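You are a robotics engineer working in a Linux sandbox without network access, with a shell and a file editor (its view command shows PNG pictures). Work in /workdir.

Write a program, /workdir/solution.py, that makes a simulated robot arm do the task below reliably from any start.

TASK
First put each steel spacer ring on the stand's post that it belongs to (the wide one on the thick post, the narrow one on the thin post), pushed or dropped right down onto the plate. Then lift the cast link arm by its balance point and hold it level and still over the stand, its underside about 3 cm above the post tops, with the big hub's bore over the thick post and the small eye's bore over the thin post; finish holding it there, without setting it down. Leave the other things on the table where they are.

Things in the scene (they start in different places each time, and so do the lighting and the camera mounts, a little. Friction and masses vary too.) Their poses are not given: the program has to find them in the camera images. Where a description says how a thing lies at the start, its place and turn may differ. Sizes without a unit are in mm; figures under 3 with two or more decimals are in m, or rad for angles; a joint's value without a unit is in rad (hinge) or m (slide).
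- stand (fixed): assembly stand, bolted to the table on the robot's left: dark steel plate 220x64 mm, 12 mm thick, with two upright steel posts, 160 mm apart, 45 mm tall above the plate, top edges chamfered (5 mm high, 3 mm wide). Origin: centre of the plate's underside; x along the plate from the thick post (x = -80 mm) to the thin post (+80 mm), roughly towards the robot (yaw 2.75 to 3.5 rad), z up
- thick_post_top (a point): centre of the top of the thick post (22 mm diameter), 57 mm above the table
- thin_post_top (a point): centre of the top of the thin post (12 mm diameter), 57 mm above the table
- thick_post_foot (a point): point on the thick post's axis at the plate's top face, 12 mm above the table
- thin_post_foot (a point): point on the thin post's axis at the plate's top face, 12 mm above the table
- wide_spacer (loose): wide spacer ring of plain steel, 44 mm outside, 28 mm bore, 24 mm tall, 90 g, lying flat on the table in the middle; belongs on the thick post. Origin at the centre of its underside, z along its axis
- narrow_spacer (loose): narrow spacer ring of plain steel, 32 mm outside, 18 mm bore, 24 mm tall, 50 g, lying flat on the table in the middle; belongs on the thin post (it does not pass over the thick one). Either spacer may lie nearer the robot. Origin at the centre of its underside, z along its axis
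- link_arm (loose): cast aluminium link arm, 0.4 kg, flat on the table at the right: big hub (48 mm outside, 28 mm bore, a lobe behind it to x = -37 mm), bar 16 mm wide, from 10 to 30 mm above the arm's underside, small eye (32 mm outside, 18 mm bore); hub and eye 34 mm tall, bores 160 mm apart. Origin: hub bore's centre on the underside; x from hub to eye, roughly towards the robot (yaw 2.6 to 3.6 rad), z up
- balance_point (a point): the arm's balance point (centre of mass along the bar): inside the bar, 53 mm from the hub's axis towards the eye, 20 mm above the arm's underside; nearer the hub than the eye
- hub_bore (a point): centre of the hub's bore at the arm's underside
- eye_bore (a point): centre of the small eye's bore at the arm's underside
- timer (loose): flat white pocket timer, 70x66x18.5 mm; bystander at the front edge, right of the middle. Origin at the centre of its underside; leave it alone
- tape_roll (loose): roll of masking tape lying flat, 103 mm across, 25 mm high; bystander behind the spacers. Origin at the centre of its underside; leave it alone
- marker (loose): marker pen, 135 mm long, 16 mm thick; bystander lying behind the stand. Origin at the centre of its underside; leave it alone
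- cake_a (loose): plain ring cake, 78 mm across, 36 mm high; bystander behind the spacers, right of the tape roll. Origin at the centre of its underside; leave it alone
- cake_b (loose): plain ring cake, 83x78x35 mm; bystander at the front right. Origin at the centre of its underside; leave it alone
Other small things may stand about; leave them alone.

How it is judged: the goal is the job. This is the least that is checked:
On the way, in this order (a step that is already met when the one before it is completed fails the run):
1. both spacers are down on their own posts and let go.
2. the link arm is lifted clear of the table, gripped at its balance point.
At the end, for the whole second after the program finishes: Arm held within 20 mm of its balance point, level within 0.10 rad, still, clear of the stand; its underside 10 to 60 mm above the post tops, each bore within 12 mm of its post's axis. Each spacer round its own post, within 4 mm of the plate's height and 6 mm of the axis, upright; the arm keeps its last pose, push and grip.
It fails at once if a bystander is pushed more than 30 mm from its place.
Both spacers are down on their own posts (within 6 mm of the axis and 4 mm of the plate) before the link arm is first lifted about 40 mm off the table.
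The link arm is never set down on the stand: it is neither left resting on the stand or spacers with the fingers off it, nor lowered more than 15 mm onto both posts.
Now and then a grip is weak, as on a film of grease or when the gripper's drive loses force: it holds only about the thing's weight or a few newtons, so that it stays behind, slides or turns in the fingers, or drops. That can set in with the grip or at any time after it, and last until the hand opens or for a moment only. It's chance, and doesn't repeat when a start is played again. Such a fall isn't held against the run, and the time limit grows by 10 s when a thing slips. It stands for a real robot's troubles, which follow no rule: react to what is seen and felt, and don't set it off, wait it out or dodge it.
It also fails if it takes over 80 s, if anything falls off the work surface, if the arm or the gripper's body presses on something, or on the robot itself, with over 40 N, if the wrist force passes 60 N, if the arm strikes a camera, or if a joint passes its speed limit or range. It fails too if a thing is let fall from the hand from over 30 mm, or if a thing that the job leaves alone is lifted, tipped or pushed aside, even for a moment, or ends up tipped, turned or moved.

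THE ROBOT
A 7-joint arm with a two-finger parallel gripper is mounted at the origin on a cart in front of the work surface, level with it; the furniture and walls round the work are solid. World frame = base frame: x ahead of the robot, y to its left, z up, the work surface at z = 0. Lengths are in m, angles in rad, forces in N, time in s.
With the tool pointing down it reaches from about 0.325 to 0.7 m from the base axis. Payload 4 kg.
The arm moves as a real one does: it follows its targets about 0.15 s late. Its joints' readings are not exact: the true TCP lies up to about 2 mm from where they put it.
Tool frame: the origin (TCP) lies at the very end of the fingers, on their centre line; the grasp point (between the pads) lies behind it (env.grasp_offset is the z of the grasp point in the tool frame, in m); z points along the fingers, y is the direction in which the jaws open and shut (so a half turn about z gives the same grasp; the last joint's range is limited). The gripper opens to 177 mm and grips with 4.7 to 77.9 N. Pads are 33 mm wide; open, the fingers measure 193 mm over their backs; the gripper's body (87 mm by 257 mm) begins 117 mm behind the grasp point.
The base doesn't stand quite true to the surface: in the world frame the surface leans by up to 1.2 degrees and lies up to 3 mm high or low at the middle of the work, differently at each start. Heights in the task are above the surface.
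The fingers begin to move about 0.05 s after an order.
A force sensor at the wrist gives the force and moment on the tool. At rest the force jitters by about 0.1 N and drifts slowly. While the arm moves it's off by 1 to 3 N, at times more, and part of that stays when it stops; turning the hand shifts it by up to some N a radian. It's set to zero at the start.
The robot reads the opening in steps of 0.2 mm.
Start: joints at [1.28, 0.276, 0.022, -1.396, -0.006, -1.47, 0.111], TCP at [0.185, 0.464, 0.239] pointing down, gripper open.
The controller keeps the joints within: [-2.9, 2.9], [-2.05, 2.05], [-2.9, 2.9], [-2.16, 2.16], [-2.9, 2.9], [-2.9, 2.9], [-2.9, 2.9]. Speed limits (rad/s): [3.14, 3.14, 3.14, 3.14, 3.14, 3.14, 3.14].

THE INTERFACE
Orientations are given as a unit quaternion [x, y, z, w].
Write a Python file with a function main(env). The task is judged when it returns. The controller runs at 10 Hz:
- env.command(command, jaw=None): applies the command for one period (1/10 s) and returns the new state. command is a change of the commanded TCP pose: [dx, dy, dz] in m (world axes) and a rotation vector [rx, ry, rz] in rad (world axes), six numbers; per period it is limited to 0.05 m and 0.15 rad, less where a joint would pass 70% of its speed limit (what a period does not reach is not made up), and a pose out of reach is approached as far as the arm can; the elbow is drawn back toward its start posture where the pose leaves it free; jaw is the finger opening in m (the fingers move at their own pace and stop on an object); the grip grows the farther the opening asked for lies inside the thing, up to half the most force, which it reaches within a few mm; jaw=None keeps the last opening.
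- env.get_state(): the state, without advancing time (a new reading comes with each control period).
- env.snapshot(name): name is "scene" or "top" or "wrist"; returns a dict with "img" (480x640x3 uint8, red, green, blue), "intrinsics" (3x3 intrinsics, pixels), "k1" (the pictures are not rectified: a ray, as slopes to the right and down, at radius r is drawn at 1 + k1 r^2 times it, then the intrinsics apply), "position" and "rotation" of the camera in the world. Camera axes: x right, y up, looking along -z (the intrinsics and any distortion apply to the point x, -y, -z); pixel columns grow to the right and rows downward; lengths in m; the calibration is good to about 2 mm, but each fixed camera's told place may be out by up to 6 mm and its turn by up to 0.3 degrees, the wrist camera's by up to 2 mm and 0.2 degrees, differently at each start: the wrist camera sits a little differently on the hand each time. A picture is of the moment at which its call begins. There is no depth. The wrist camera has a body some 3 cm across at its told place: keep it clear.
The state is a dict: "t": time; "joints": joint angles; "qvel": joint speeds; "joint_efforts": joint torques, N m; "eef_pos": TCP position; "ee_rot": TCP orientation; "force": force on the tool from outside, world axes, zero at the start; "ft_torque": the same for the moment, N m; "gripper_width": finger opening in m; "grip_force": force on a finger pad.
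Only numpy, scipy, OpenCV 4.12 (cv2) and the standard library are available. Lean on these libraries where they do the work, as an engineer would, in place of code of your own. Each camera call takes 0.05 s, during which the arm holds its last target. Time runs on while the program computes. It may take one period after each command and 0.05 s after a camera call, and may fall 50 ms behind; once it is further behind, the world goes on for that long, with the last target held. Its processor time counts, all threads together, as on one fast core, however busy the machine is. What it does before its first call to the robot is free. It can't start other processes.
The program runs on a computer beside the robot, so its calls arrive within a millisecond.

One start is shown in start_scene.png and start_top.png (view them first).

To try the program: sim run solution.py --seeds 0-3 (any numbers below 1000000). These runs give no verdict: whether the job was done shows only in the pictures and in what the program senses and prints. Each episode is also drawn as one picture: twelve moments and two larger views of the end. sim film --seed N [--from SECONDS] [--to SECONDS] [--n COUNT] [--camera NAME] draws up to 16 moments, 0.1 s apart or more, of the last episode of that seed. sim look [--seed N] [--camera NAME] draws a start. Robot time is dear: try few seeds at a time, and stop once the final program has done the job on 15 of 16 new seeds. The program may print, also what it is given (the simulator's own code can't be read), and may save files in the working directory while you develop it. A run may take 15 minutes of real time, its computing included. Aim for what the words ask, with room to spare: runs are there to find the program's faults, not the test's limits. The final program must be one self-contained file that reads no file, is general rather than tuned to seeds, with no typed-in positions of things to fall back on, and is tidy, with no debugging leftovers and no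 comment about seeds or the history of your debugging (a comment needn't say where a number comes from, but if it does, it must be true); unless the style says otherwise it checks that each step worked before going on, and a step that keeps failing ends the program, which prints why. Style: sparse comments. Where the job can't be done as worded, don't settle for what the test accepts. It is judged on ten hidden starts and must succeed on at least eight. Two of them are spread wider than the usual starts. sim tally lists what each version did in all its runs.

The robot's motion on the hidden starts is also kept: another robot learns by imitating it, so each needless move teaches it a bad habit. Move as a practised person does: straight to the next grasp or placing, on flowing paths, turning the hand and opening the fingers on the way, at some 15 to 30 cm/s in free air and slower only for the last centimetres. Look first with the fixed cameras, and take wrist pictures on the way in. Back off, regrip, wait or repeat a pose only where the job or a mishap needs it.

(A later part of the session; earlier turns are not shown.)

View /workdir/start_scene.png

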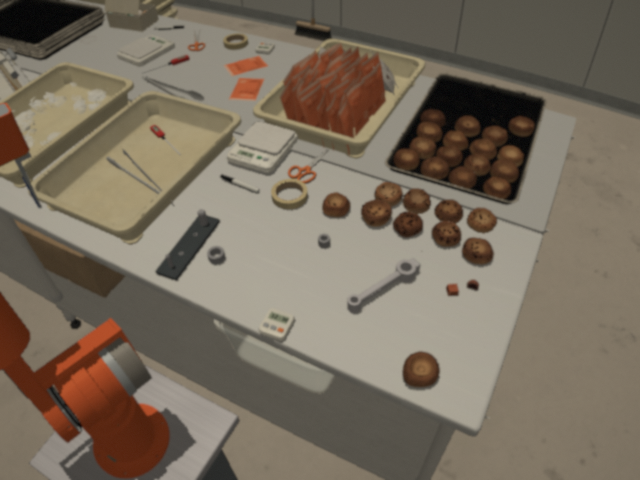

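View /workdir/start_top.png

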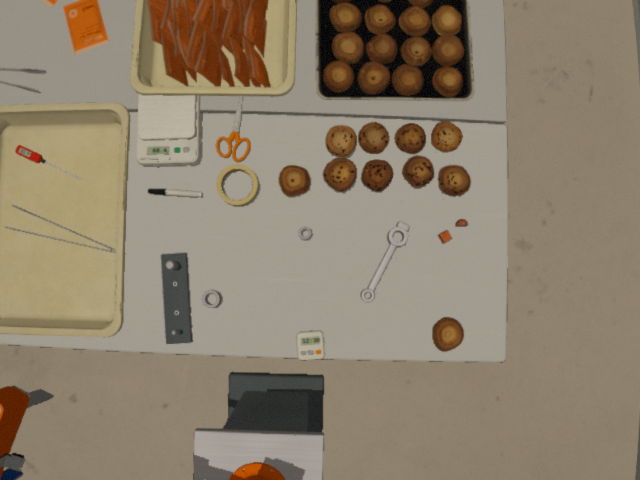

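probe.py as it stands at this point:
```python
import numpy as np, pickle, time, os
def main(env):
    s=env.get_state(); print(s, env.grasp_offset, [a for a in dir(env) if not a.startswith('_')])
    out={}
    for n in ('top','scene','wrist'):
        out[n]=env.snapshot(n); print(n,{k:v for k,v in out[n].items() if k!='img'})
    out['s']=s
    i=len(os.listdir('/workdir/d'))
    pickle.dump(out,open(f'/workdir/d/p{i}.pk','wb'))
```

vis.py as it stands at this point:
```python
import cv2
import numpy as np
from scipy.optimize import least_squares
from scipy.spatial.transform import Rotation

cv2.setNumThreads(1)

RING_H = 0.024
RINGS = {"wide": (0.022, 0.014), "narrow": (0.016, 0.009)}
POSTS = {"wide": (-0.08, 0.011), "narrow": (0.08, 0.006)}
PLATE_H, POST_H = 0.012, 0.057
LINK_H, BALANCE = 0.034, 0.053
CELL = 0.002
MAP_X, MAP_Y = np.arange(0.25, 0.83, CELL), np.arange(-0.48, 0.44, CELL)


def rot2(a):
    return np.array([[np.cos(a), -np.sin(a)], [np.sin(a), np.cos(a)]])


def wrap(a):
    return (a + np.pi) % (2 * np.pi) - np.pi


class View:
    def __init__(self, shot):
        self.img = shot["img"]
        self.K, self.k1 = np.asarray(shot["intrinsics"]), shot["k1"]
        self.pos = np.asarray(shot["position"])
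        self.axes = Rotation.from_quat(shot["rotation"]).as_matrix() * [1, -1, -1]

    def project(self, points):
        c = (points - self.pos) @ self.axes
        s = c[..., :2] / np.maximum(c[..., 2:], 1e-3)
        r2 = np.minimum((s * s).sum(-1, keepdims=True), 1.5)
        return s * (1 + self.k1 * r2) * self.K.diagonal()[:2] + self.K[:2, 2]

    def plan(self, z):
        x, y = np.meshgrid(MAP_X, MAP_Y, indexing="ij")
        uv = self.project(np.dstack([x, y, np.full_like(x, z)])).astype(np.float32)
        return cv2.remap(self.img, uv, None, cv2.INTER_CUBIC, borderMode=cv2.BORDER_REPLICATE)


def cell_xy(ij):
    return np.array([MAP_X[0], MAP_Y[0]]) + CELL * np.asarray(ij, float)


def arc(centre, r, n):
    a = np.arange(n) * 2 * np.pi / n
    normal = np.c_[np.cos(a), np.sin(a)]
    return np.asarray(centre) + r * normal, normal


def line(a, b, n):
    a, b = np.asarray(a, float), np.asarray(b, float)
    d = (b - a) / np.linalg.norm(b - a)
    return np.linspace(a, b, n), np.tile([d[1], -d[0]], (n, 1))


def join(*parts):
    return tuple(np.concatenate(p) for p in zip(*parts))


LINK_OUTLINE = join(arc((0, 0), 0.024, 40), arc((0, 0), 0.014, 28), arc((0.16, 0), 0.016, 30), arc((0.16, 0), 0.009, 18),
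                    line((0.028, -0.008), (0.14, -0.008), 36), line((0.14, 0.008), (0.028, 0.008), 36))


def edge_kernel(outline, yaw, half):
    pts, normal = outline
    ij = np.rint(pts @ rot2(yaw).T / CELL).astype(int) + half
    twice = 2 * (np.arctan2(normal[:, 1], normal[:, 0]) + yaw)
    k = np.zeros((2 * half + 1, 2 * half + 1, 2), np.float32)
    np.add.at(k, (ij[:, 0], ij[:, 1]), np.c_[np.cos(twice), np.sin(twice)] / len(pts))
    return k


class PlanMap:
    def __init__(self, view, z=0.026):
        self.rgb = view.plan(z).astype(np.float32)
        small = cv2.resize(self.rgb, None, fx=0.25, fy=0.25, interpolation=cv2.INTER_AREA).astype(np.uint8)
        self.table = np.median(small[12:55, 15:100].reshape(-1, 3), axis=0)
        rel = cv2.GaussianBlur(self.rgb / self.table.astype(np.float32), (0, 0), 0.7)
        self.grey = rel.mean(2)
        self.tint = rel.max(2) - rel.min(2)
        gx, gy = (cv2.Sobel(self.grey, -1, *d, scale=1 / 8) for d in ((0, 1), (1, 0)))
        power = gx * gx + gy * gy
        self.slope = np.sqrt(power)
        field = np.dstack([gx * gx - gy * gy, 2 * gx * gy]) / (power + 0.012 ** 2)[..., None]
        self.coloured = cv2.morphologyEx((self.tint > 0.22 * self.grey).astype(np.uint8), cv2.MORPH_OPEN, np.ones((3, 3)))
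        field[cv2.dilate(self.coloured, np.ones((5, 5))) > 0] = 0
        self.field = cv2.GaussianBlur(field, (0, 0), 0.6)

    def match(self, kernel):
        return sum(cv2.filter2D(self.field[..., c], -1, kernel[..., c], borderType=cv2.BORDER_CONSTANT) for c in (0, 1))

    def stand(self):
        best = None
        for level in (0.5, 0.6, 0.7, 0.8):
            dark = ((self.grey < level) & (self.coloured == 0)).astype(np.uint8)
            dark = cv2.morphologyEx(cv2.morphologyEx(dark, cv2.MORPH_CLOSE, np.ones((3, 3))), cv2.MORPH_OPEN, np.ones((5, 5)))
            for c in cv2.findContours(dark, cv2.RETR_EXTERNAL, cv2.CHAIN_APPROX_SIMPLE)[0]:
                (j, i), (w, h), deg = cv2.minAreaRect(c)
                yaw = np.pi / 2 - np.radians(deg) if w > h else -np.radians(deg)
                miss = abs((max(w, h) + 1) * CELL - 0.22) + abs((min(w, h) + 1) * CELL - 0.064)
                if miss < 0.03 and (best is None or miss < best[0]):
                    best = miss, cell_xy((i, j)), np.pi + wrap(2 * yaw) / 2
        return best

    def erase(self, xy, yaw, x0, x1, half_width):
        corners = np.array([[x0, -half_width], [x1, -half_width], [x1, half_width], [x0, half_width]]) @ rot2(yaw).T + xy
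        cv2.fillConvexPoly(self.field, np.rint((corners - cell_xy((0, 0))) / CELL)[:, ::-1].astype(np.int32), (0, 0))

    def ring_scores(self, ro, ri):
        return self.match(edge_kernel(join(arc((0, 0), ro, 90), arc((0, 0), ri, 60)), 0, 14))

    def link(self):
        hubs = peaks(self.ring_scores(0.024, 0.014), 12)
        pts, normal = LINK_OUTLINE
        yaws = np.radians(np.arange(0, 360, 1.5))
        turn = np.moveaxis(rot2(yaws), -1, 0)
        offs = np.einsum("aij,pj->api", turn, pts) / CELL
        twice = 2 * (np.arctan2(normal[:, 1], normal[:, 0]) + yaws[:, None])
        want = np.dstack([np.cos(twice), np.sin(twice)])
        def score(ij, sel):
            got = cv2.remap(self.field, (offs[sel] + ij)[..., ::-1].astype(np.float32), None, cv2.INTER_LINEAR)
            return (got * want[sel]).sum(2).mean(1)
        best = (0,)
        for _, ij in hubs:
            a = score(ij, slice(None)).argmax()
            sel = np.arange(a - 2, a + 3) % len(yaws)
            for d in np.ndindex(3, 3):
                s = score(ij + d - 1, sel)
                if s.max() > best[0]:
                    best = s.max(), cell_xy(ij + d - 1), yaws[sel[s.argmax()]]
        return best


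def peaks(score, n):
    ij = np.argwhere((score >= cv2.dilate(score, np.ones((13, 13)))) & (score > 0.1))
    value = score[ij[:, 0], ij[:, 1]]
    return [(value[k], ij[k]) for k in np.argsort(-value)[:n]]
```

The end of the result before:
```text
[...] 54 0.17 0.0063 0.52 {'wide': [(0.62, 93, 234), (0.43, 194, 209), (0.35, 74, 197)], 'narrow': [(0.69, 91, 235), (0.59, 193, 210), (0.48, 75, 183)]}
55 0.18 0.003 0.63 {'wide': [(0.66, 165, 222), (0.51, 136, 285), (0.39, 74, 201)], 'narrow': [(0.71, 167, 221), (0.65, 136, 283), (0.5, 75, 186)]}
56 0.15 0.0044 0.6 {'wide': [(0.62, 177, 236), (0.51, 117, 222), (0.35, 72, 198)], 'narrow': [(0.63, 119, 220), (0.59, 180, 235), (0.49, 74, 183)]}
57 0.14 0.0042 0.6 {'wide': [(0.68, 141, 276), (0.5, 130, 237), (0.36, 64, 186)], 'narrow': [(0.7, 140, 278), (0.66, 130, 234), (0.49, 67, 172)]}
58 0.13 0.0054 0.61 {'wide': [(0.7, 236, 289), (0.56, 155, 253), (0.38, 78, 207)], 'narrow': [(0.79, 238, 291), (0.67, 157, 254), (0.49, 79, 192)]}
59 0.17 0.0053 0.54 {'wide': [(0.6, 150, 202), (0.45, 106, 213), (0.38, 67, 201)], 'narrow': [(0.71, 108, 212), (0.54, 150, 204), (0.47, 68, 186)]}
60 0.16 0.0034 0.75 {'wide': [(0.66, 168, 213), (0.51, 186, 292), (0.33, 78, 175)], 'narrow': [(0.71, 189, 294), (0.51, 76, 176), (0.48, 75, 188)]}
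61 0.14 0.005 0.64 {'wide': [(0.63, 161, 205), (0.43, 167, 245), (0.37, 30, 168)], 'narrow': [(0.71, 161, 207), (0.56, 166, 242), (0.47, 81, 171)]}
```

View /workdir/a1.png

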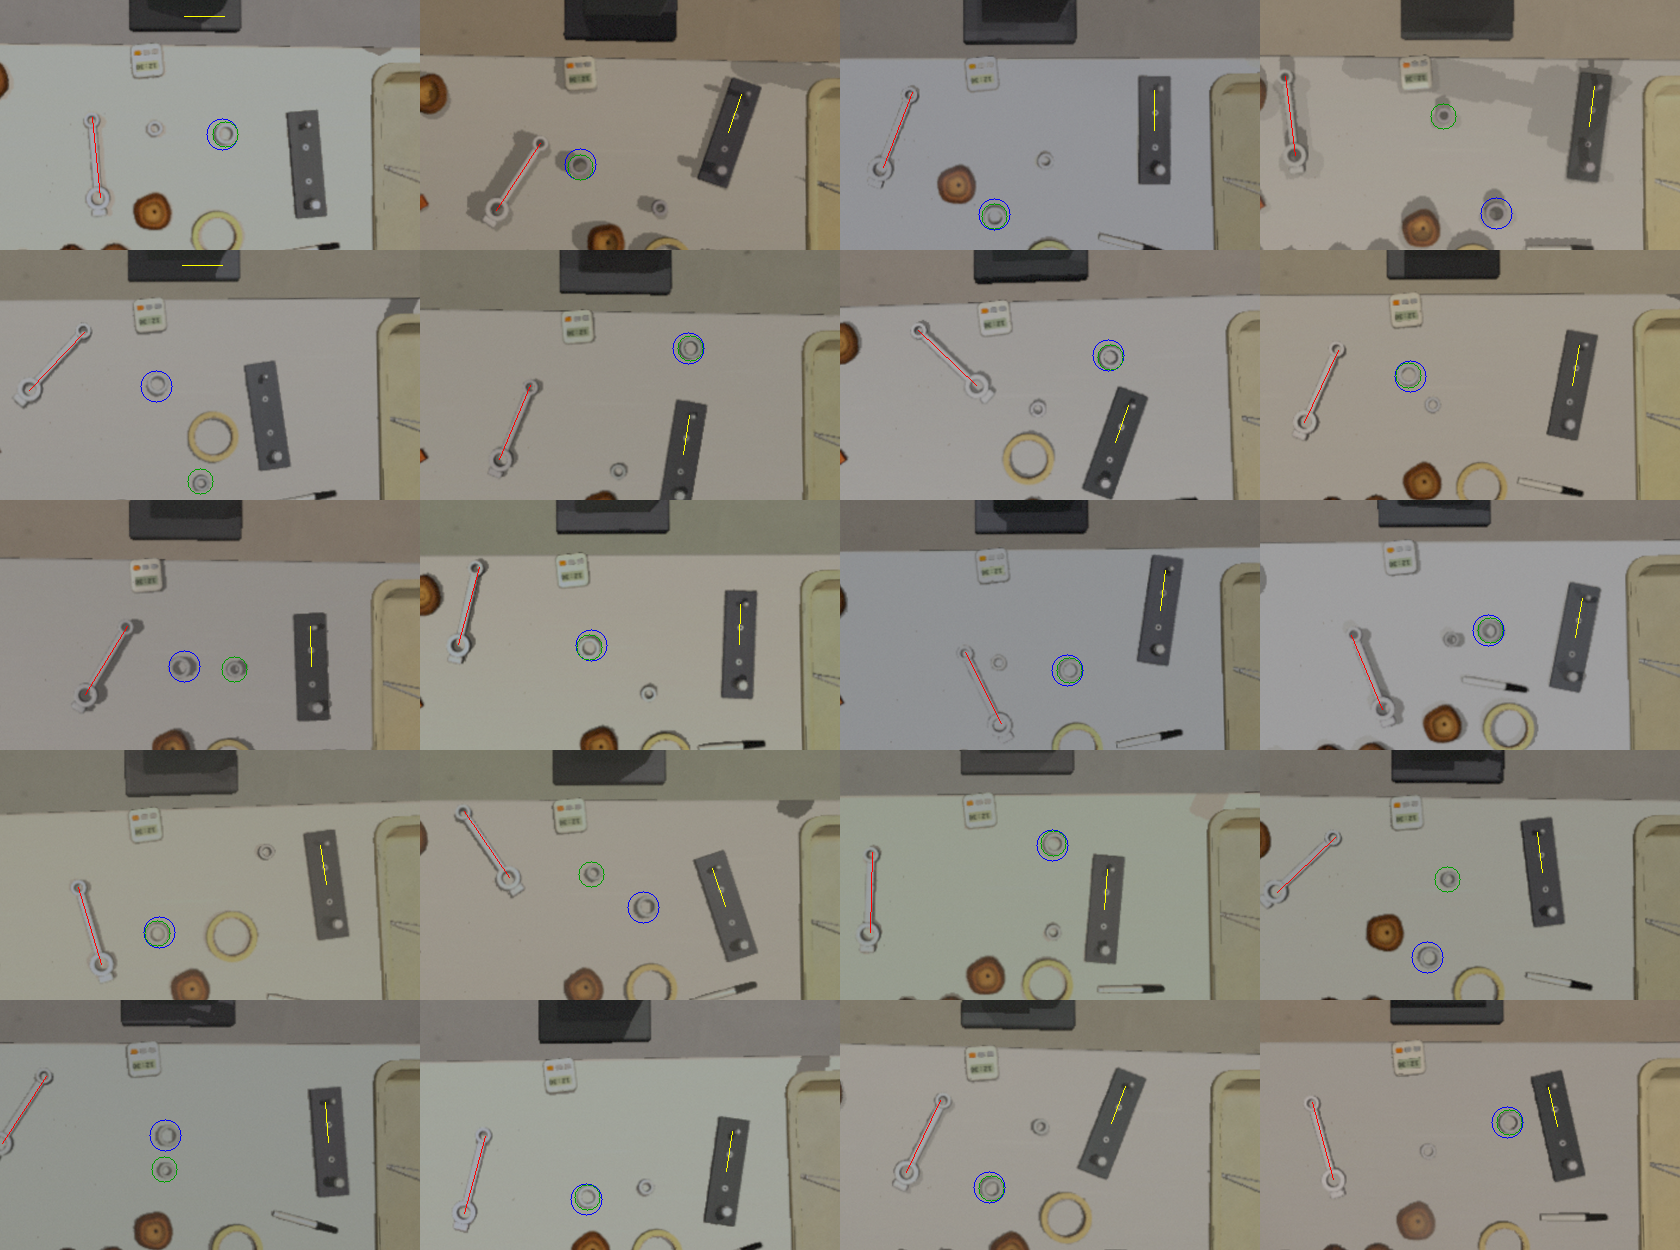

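```bash
cd /workdir; python3 - <<'E'
s=open('vis.py').read()
s=s.replace("if miss < 0.03 and (best","if miss < 0.03 and np.hypot(*cell_xy((i, j))) > 0.34 and (best")
open('vis.py','w').write(s)
open('probe.py','w').write(s+'''
import pickle,os
def main(env):
    top=env.snapshot('top');scene=env.snapshot('scene')
    m=PlanMap(View(top));st=m.stand();l=m.link()
    m.erase(st[1],st[2],-.115,.115,.037);m.erase(l[1],l[2],-.04,.028,.026);m.erase(l[1],l[2],0,.18,.018)
    P=[cell_xy(p[1]) for p in peaks(m.ring_scores(*RINGS['wide']),2)]
    s=env.get_state();p=s['eef_pos'].copy();M=Rotation.from_quat(s['ee_rot']).as_matrix();yaw=np.arctan2(M[1,0],M[0,0])
    log=[];shots=[]
    def go(q,y,T,jaw,every):
        nonlocal p,yaw
        p0,y0=p.copy(),yaw;n=int(T*10)
        for i in range(1,n+4):
            u=min(i/n,1);u=u*u*(3-2*u);pn=p0+(np.array(q)-p0)*u;yn=y0+(y-y0)*u
            s=env.command([*(pn-p),0,0,yn-yaw],jaw);p,yaw=pn,yn;log.append((p,yaw,s))
            if i%every==0 or i==n+3: shots.append((env.snapshot('wrist'),s))
    go([*st[1],.13],0,2,.07,4)
    go([*P[0],.10],0,1.2,.07,4)
    go([*P[0],.05],0,.5,.07,4)
    go([*P[0],.10],0,.5,.07,40)
    go([*P[1],.10],0,1,.06,4)
    go([*(l[1]+rot2(l[2])@[.053,0]),.10],wrap(l[2]-np.pi),1.4,.05,4)
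    i=len(os.listdir('/workdir/d'))
    pickle.dump(dict(top=top,scene=scene,log=log,shots=shots,st=st,l=l,P=P),open(f'/workdir/d/p{i}.pk','wb'))
''')
E
sim run probe.py --seeds 12; sim run probe.py --seeds 6; ls d; python3 - <<'E'
import pickle,cv2,numpy as np
np.set_printoptions(precision=4,suppress=True,linewidth=200)
from scipy.spatial.transform import Rotation as R
for k in (1,2):
    d=pickle.load(open(f'd/p{k}.pk','rb'))
    S=d['shots'];print(len(S))
    cv2.imwrite(f'a{k}.png',np.vstack([np.hstack([S[i][0]['img'][:400,:,::-1] for i in r]) for r in ((3,5,6),(7,9,10),(14,17,20))]))
    if k==1:
        for p,y,s in d['log'][:52]:
            M=R.from_quat(s['ee_rot']).as_matrix();print('%.2f'%s['t'],p,s['eef_pos']-p,round(np.arctan2(M[1,0],M[0,0])-y,3),M[:2,2],s['force'],s['gripper_width'])
        for w,s in S: 
            Rt=R.from_quat(s['ee_rot']);print(Rt.inv().apply(w['position']-s['eef_pos']),(Rt.inv()*R.from_quat(w['rotation'])).as_rotvec())
    print([(d[c]['intrinsics'][0,0],d[c]['k1'],d[c]['position']) for c in ('top','scene')],S[0][0]['intrinsics'])
E
```

View /workdir/a1.png

View /workdir/a2.png

```text
seed 12: ran (10.9 s)
  peaks (forces smoothed over 0.04 s; joint_speed as a share of its limit): {'wrist_N': 2.71, 'joint_speed': 0.31}
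seed 12 drawn, picture: /workdir/pics/film_2_12.png
1 run
seed 6: ran (10.95 s, 0.05 s of it while the program computed)
  peaks (forces smoothed over 0.04 s; joint_speed as a share of its limit): {'wrist_N': 2.59, 'joint_speed': 0.18}
seed 6 drawn, picture: /workdir/pics/film_3_6.png
1 run
p0.pk
p1.pk
p2.pk
22
0.20 [0.1861 0.4621 0.2341] [-0.0023  0.002   0.0007] 0.009 [-0.0045 -0.0049] [-0.0818  0.0278 -0.2401] 0.173126
0.30 [0.1928 0.4563 0.2319] [-0.0081  0.0072  0.0028] 0.03 [-0.0037 -0.0049] [-0.3929  0.5314 -0.6969] 0.15579199999999999
0.40 [0.2033 0.447  0.2285] [-0.0132  0.0121  0.0054] 0.053 [-0.0017 -0.0036] [-0.3361  0.8752 -0.6302] 0.136104
0.50 [0.2172 0.4349 0.224 ] [-0.0166  0.0158  0.0078] 0.068 [-0.0006 -0.0023] [-0.8453 -0.2699 -0.2233] 0.115988
0.65 [0.2339 0.4201 0.2185] [-0.0142  0.0145  0.0092] 0.063 [ 0.0006 -0.0023] [ 0.6291  0.183  -0.0151] 0.086028
0.75 [0.2531 0.4033 0.2122] [-0.0233  0.0223  0.0112] 0.092 [-0.0007  0.0007] [-2.6377  1.6079 -0.7674] 0.072332
0.85 [0.2742 0.3848 0.2053] [-0.026   0.0251  0.0125] 0.104 [0.0002 0.0002] [-1.2332  1.6262 -0.1257] 0.070192
0.95 [0.2967 0.365  0.198 ] [-0.028   0.0271  0.0134] 0.113 [0.0003 0.0002] [-0.3689  0.8528  0.1944] 0.069978
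1.10 [0.3203 0.3444 0.1903] [-0.021   0.0194  0.0144] 0.088 [0.0028 0.0002] [-0.4983 -1.1288  0.6856] 0.069978
1.20 [0.3442 0.3233 0.1824] [-0.0302  0.0281  0.0157] 0.118 [0.0003 0.0023] [-1.3027  1.667  -1.4356] 0.069978
1.30 [0.3682 0.3023 0.1746] [-0.031   0.0305  0.0163] 0.126 [0.0021 0.0044] [-0.2556  0.1276 -0.3115] 0.069978
1.40 [0.3917 0.2816 0.1669] [-0.0302  0.0296  0.0163] 0.123 [0.0023 0.0041] [ 0.322   0.3002 -0.9038] 0.069978
1.55 [0.4143 0.2618 0.1595] [-0.0244  0.0193  0.0129] 0.093 [-0.0008 -0.0013] [-0.2836 -0.6084  0.2179] 0.069978
1.65 [0.4353 0.2433 0.1527] [-0.0306  0.0249  0.013 ] 0.111 [-0.0054 -0.0007] [-1.3023  0.558   0.0966] 0.069978
1.75 [0.4545 0.2265 0.1464] [-0.0273  0.0237  0.0127] 0.104 [-0.0014  0.0008] [-1.6647  0.2576 -0.766 ] 0.069978
1.85 [0.4713 0.2118 0.1409] [-0.0241  0.0195  0.0119] 0.091 [-0.0014 -0.0002] [ 0.1203 -0.5111 -0.5432] 0.069978
2.00 [0.4852 0.1996 0.1364] [-0.0167  0.0124  0.0093] 0.061 [-0.0018 -0.0002] [-0.0757  0.9074 -0.6239] 0.069978
2.10 [0.4957 0.1903 0.1329] [-0.0155  0.0119  0.0089] 0.057 [-0.0015  0.0005] [ 1.6535  1.1471 -0.7989] 0.069978
2.20 [0.5023 0.1845 0.1308] [-0.0109  0.0068  0.0077] 0.039 [-0.0007 -0.0008] [ 0.6814  0.19   -0.6497] 0.069978
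2.30 [0.5046 0.1825 0.13  ] [-0.0048  0.0021  0.006 ] 0.018 [ 0.0001 -0.001 ] [ 0.8333 -0.849  -1.1688] 0.069978
2.45 [0.5046 0.1825 0.13  ] [-0.0001  0.0004  0.004 ] 0.001 [-0.0009  0.0019] [-0.2683  0.5276 -1.0417] 0.069978
2.55 [0.5046 0.1825 0.13  ] [0.0008 0.0006 0.0036] 0.0 [-0.001   0.0015] [-0.1282  0.5688 -0.4748] 0.069978
2.65 [0.5046 0.1825 0.13  ] [0.0015 0.0008 0.003 ] 0.001 [-0.0011  0.0004] [-0.3322  0.7786 -0.6426] 0.069978
2.80 [0.505  0.1803 0.1294] [0.0022 0.0031 0.0033] 0.001 [-0.0004 -0.0001] [-0.2406  0.9392 -0.9246] 0.069978
2.90 [0.5061 0.1744 0.1278] [0.0015 0.0073 0.0049] 0.001 [0.0004 0.0002] [ 0.0188  0.787  -0.4059] 0.069978
3.00 [0.5077 0.1655 0.1253] [0.0001 0.0119 0.0062] 0.002 [0.0004 0.0002] [-0.058   0.9574 -0.671 ] 0.069978
3.10 [0.5097 0.1543 0.1222] [-0.001   0.0162  0.0073] 0.004 [0.0002 0.0006] [-0.268   1.5196 -0.8933] 0.069978
3.25 [0.5119 0.1417 0.1187] [-0.0002  0.0122  0.0075] -0.002 [ 0.0005 -0.0011] [ 0.2606 -0.5647 -0.5766] 0.069978
3.35 [0.5143 0.1282 0.115 ] [-0.0012  0.0172  0.0084] 0.0 [0.0003 0.0003] [ 0.0344  0.9604 -0.3647] 0.069978
3.45 [0.5167 0.1148 0.1113] [-0.0018  0.0196  0.0086] 0.003 [0.0001 0.0004] [-0.4373  1.263  -0.3272] 0.069978
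3.55 [0.519  0.1021 0.1078] [-0.0014  0.018   0.0087] 0.002 [0.0005 0.0002] [-0.6986  1.493  -0.6509] 0.069978
3.70 [0.521  0.0909 0.1047] [-0.0003  0.0115  0.0082] -0.002 [ 0.0013 -0.0003] [0.2708 0.7425 0.0506] 0.069978
3.80 [0.5226 0.082  0.1022] [-0.0001  0.0127  0.0086] 0.0 [0.0029 0.0016] [-0.6048  0.8208 -0.6986] 0.069978
3.90 [0.5236 0.0761 0.1006] [0.0005 0.0093 0.0081] -0.0 [0.0034 0.001 ] [-0.1852  0.7388 -1.2448] 0.069978
4.00 [0.524 0.074 0.1  ] [0.001  0.0049 0.0064] -0.0 [0.0023 0.0007] [ 0.1102  0.7539 -0.1867] 0.069978
4.15 [0.524 0.074 0.1  ] [0.0016 0.0009 0.0045] 0.0 [0.0011 0.0004] [-0.2936  0.5655 -0.9064] 0.069978
4.25 [0.524 0.074 0.1  ] [0.0016 0.0006 0.0038] 0.002 [0.0002 0.0002] [ 0.0119  1.0351 -0.6687] 0.069978
4.35 [0.524 0.074 0.1  ] [0.0014 0.0005 0.003 ] 0.002 [-0.0011 -0.0003] [ 0.0175  0.9195 -0.9435] 0.069978
4.50 [0.524  0.074  0.0948] [0.0014 0.0003 0.0071] 0.002 [-0.0018 -0.0007] [-0.1696  0.7376 -0.3448] 0.069978
4.60 [0.524  0.074  0.0824] [0.0019 0.0004 0.0167] 0.001 [0.0011 0.0002] [-0.543   0.7163  0.4033] 0.069978
4.70 [0.524  0.074  0.0676] [0.0022 0.0004 0.0227] 0.001 [0.0026 0.0007] [0.3827 0.589  0.2073] 0.069978
4.80 [0.524  0.074  0.0552] [0.0018 0.0004 0.0219] 0.001 [0.0014 0.0005] [-0.3143  0.6097 -1.2346] 0.069978
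4.95 [0.524 0.074 0.05 ] [0.0013 0.0003 0.0117] 0.001 [-0.0001  0.0003] [-0.1042  1.3701 -0.6305] 0.069978
5.05 [0.524 0.074 0.05 ] [0.0015 0.0003 0.0065] 0.001 [0.     0.0001] [-0.2023  0.7912 -0.8939] 0.069978
5.15 [0.524 0.074 0.05 ] [0.0016 0.0002 0.0046] 0.001 [0.0003 0.0001] [-0.1904  0.8062 -0.6556] 0.069978
5.25 [0.524 0.074 0.05 ] [0.0017 0.0002 0.0039] 0.001 [ 0.0002 -0.    ] [-0.0245  0.6668 -0.5232] 0.069978
5.40 [0.524  0.074  0.0552] [ 0.0017  0.0002 -0.0019] 0.001 [-0.0004 -0.0004] [ 0.0088  0.7454 -0.4495] 0.069978
5.50 [0.524  0.074  0.0676] [-0.0009 -0.0004 -0.0129] 0.0 [-0.0066 -0.0018] [-0.3717  0.6358 -2.3592] 0.069978
5.60 [0.524  0.074  0.0824] [-0.0017 -0.0006 -0.0176] 0.0 [-0.0089 -0.0022] [-0.3807  0.0611 -1.9285] 0.069978
5.70 [0.524  0.074  0.0948] [ 0.0013  0.     -0.0157] 0.001 [-0.0012 -0.0006] [ 0.7676  0.6824 -1.7818] 0.069978
5.80 [0.524 0.074 0.1  ] [ 0.0017  0.0001 -0.0082] 0.001 [-0.     -0.0003] [-0.197   0.7717  0.2736] 0.069978
5.90 [0.524 0.074 0.1  ] [ 0.0018  0.0002 -0.0003] 0.001 [ 0.0007 -0.0001] [ 0.1215  0.7683 -0.235 ] 0.069978
[ 0.0693 -0.0146 -0.2249] [2.1149 2.1154 0.213 ]
[ 0.0693 -0.0146 -0.2249] [2.1149 2.1154 0.213 ]
[ 0.0693 -0.0146 -0.2249] [2.1149 2.1154 0.213 ]
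[ 0.0693 -0.0146 -0.2249] [2.1149 2.1154 0.2131]
[ 0.0693 -0.0146 -0.2249] [2.1149 2.1154 0.2131]
[ 0.0693 -0.0146 -0.2249] [2.1149 2.1154 0.213 ]
[ 0.0693 -0.0146 -0.2249] [2.1149 2.1154 0.213 ]
[ 0.0693 -0.0146 -0.2249] [2.1149 2.1154 0.213 ]
[ 0.0693 -0.0146 -0.2249] [2.1149 2.1154 0.213 ]
[ 0.0693 -0.0146 -0.2249] [2.1149 2.1154 0.2131]
[ 0.0693 -0.0146 -0.2248] [2.1149 2.1153 0.2131]
[ 0.0693 -0.0146 -0.2249] [2.1149 2.1154 0.213 ]
[ 0.0693 -0.0146 -0.2249] [2.1149 2.1154 0.213 ]
[ 0.0693 -0.0146 -0.2249] [2.1149 2.1154 0.213 ]
[ 0.0693 -0.0146 -0.2249] [2.1149 2.1154 0.213 ]
[ 0.0693 -0.0146 -0.2249] [2.1149 2.1154 0.213 ]
[ 0.0693 -0.0146 -0.2249] [2.1149 2.1154 0.213 ]
[ 0.0693 -0.0146 -0.2249] [2.1149 2.1154 0.2131]
[ 0.0693 -0.0146 -0.2249] [2.1149 2.1154 0.2131]
[ 0.0693 -0.0146 -0.2249] [2.1149 2.1154 0.2131]
[ 0.0693 -0.0146 -0.2249] [2.1149 2.1154 0.213 ]
[ 0.0693 -0.0146 -0.2249] [2.1149 2.1154 0.213 ]
[(np.float64(570.6466281232813), -0.1531789964480728, array([ 0.5111, -0.1093,  1.4029])), (np.float64(516.107114936092), -0.13313871389425574, array([-0.1239, -0.5029,  1.0026]))] [[392.1833   0.     310.5157]
 [  0.     392.1833 245.9811]
 [  0.       0.       1.    ]]
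22
[(np.float64(570.6466281232813), -0.1531789964480728, array([ 0.5527, -0.1386,  1.4042])), (np.float64(516.107114936092), -0.13313871389425574, array([-0.0947, -0.5033,  1.0283]))] [[392.1833   0.     310.5157]
 [  0.     392.1833 245.9811]
 [  0.       0.       1.    ]]
```

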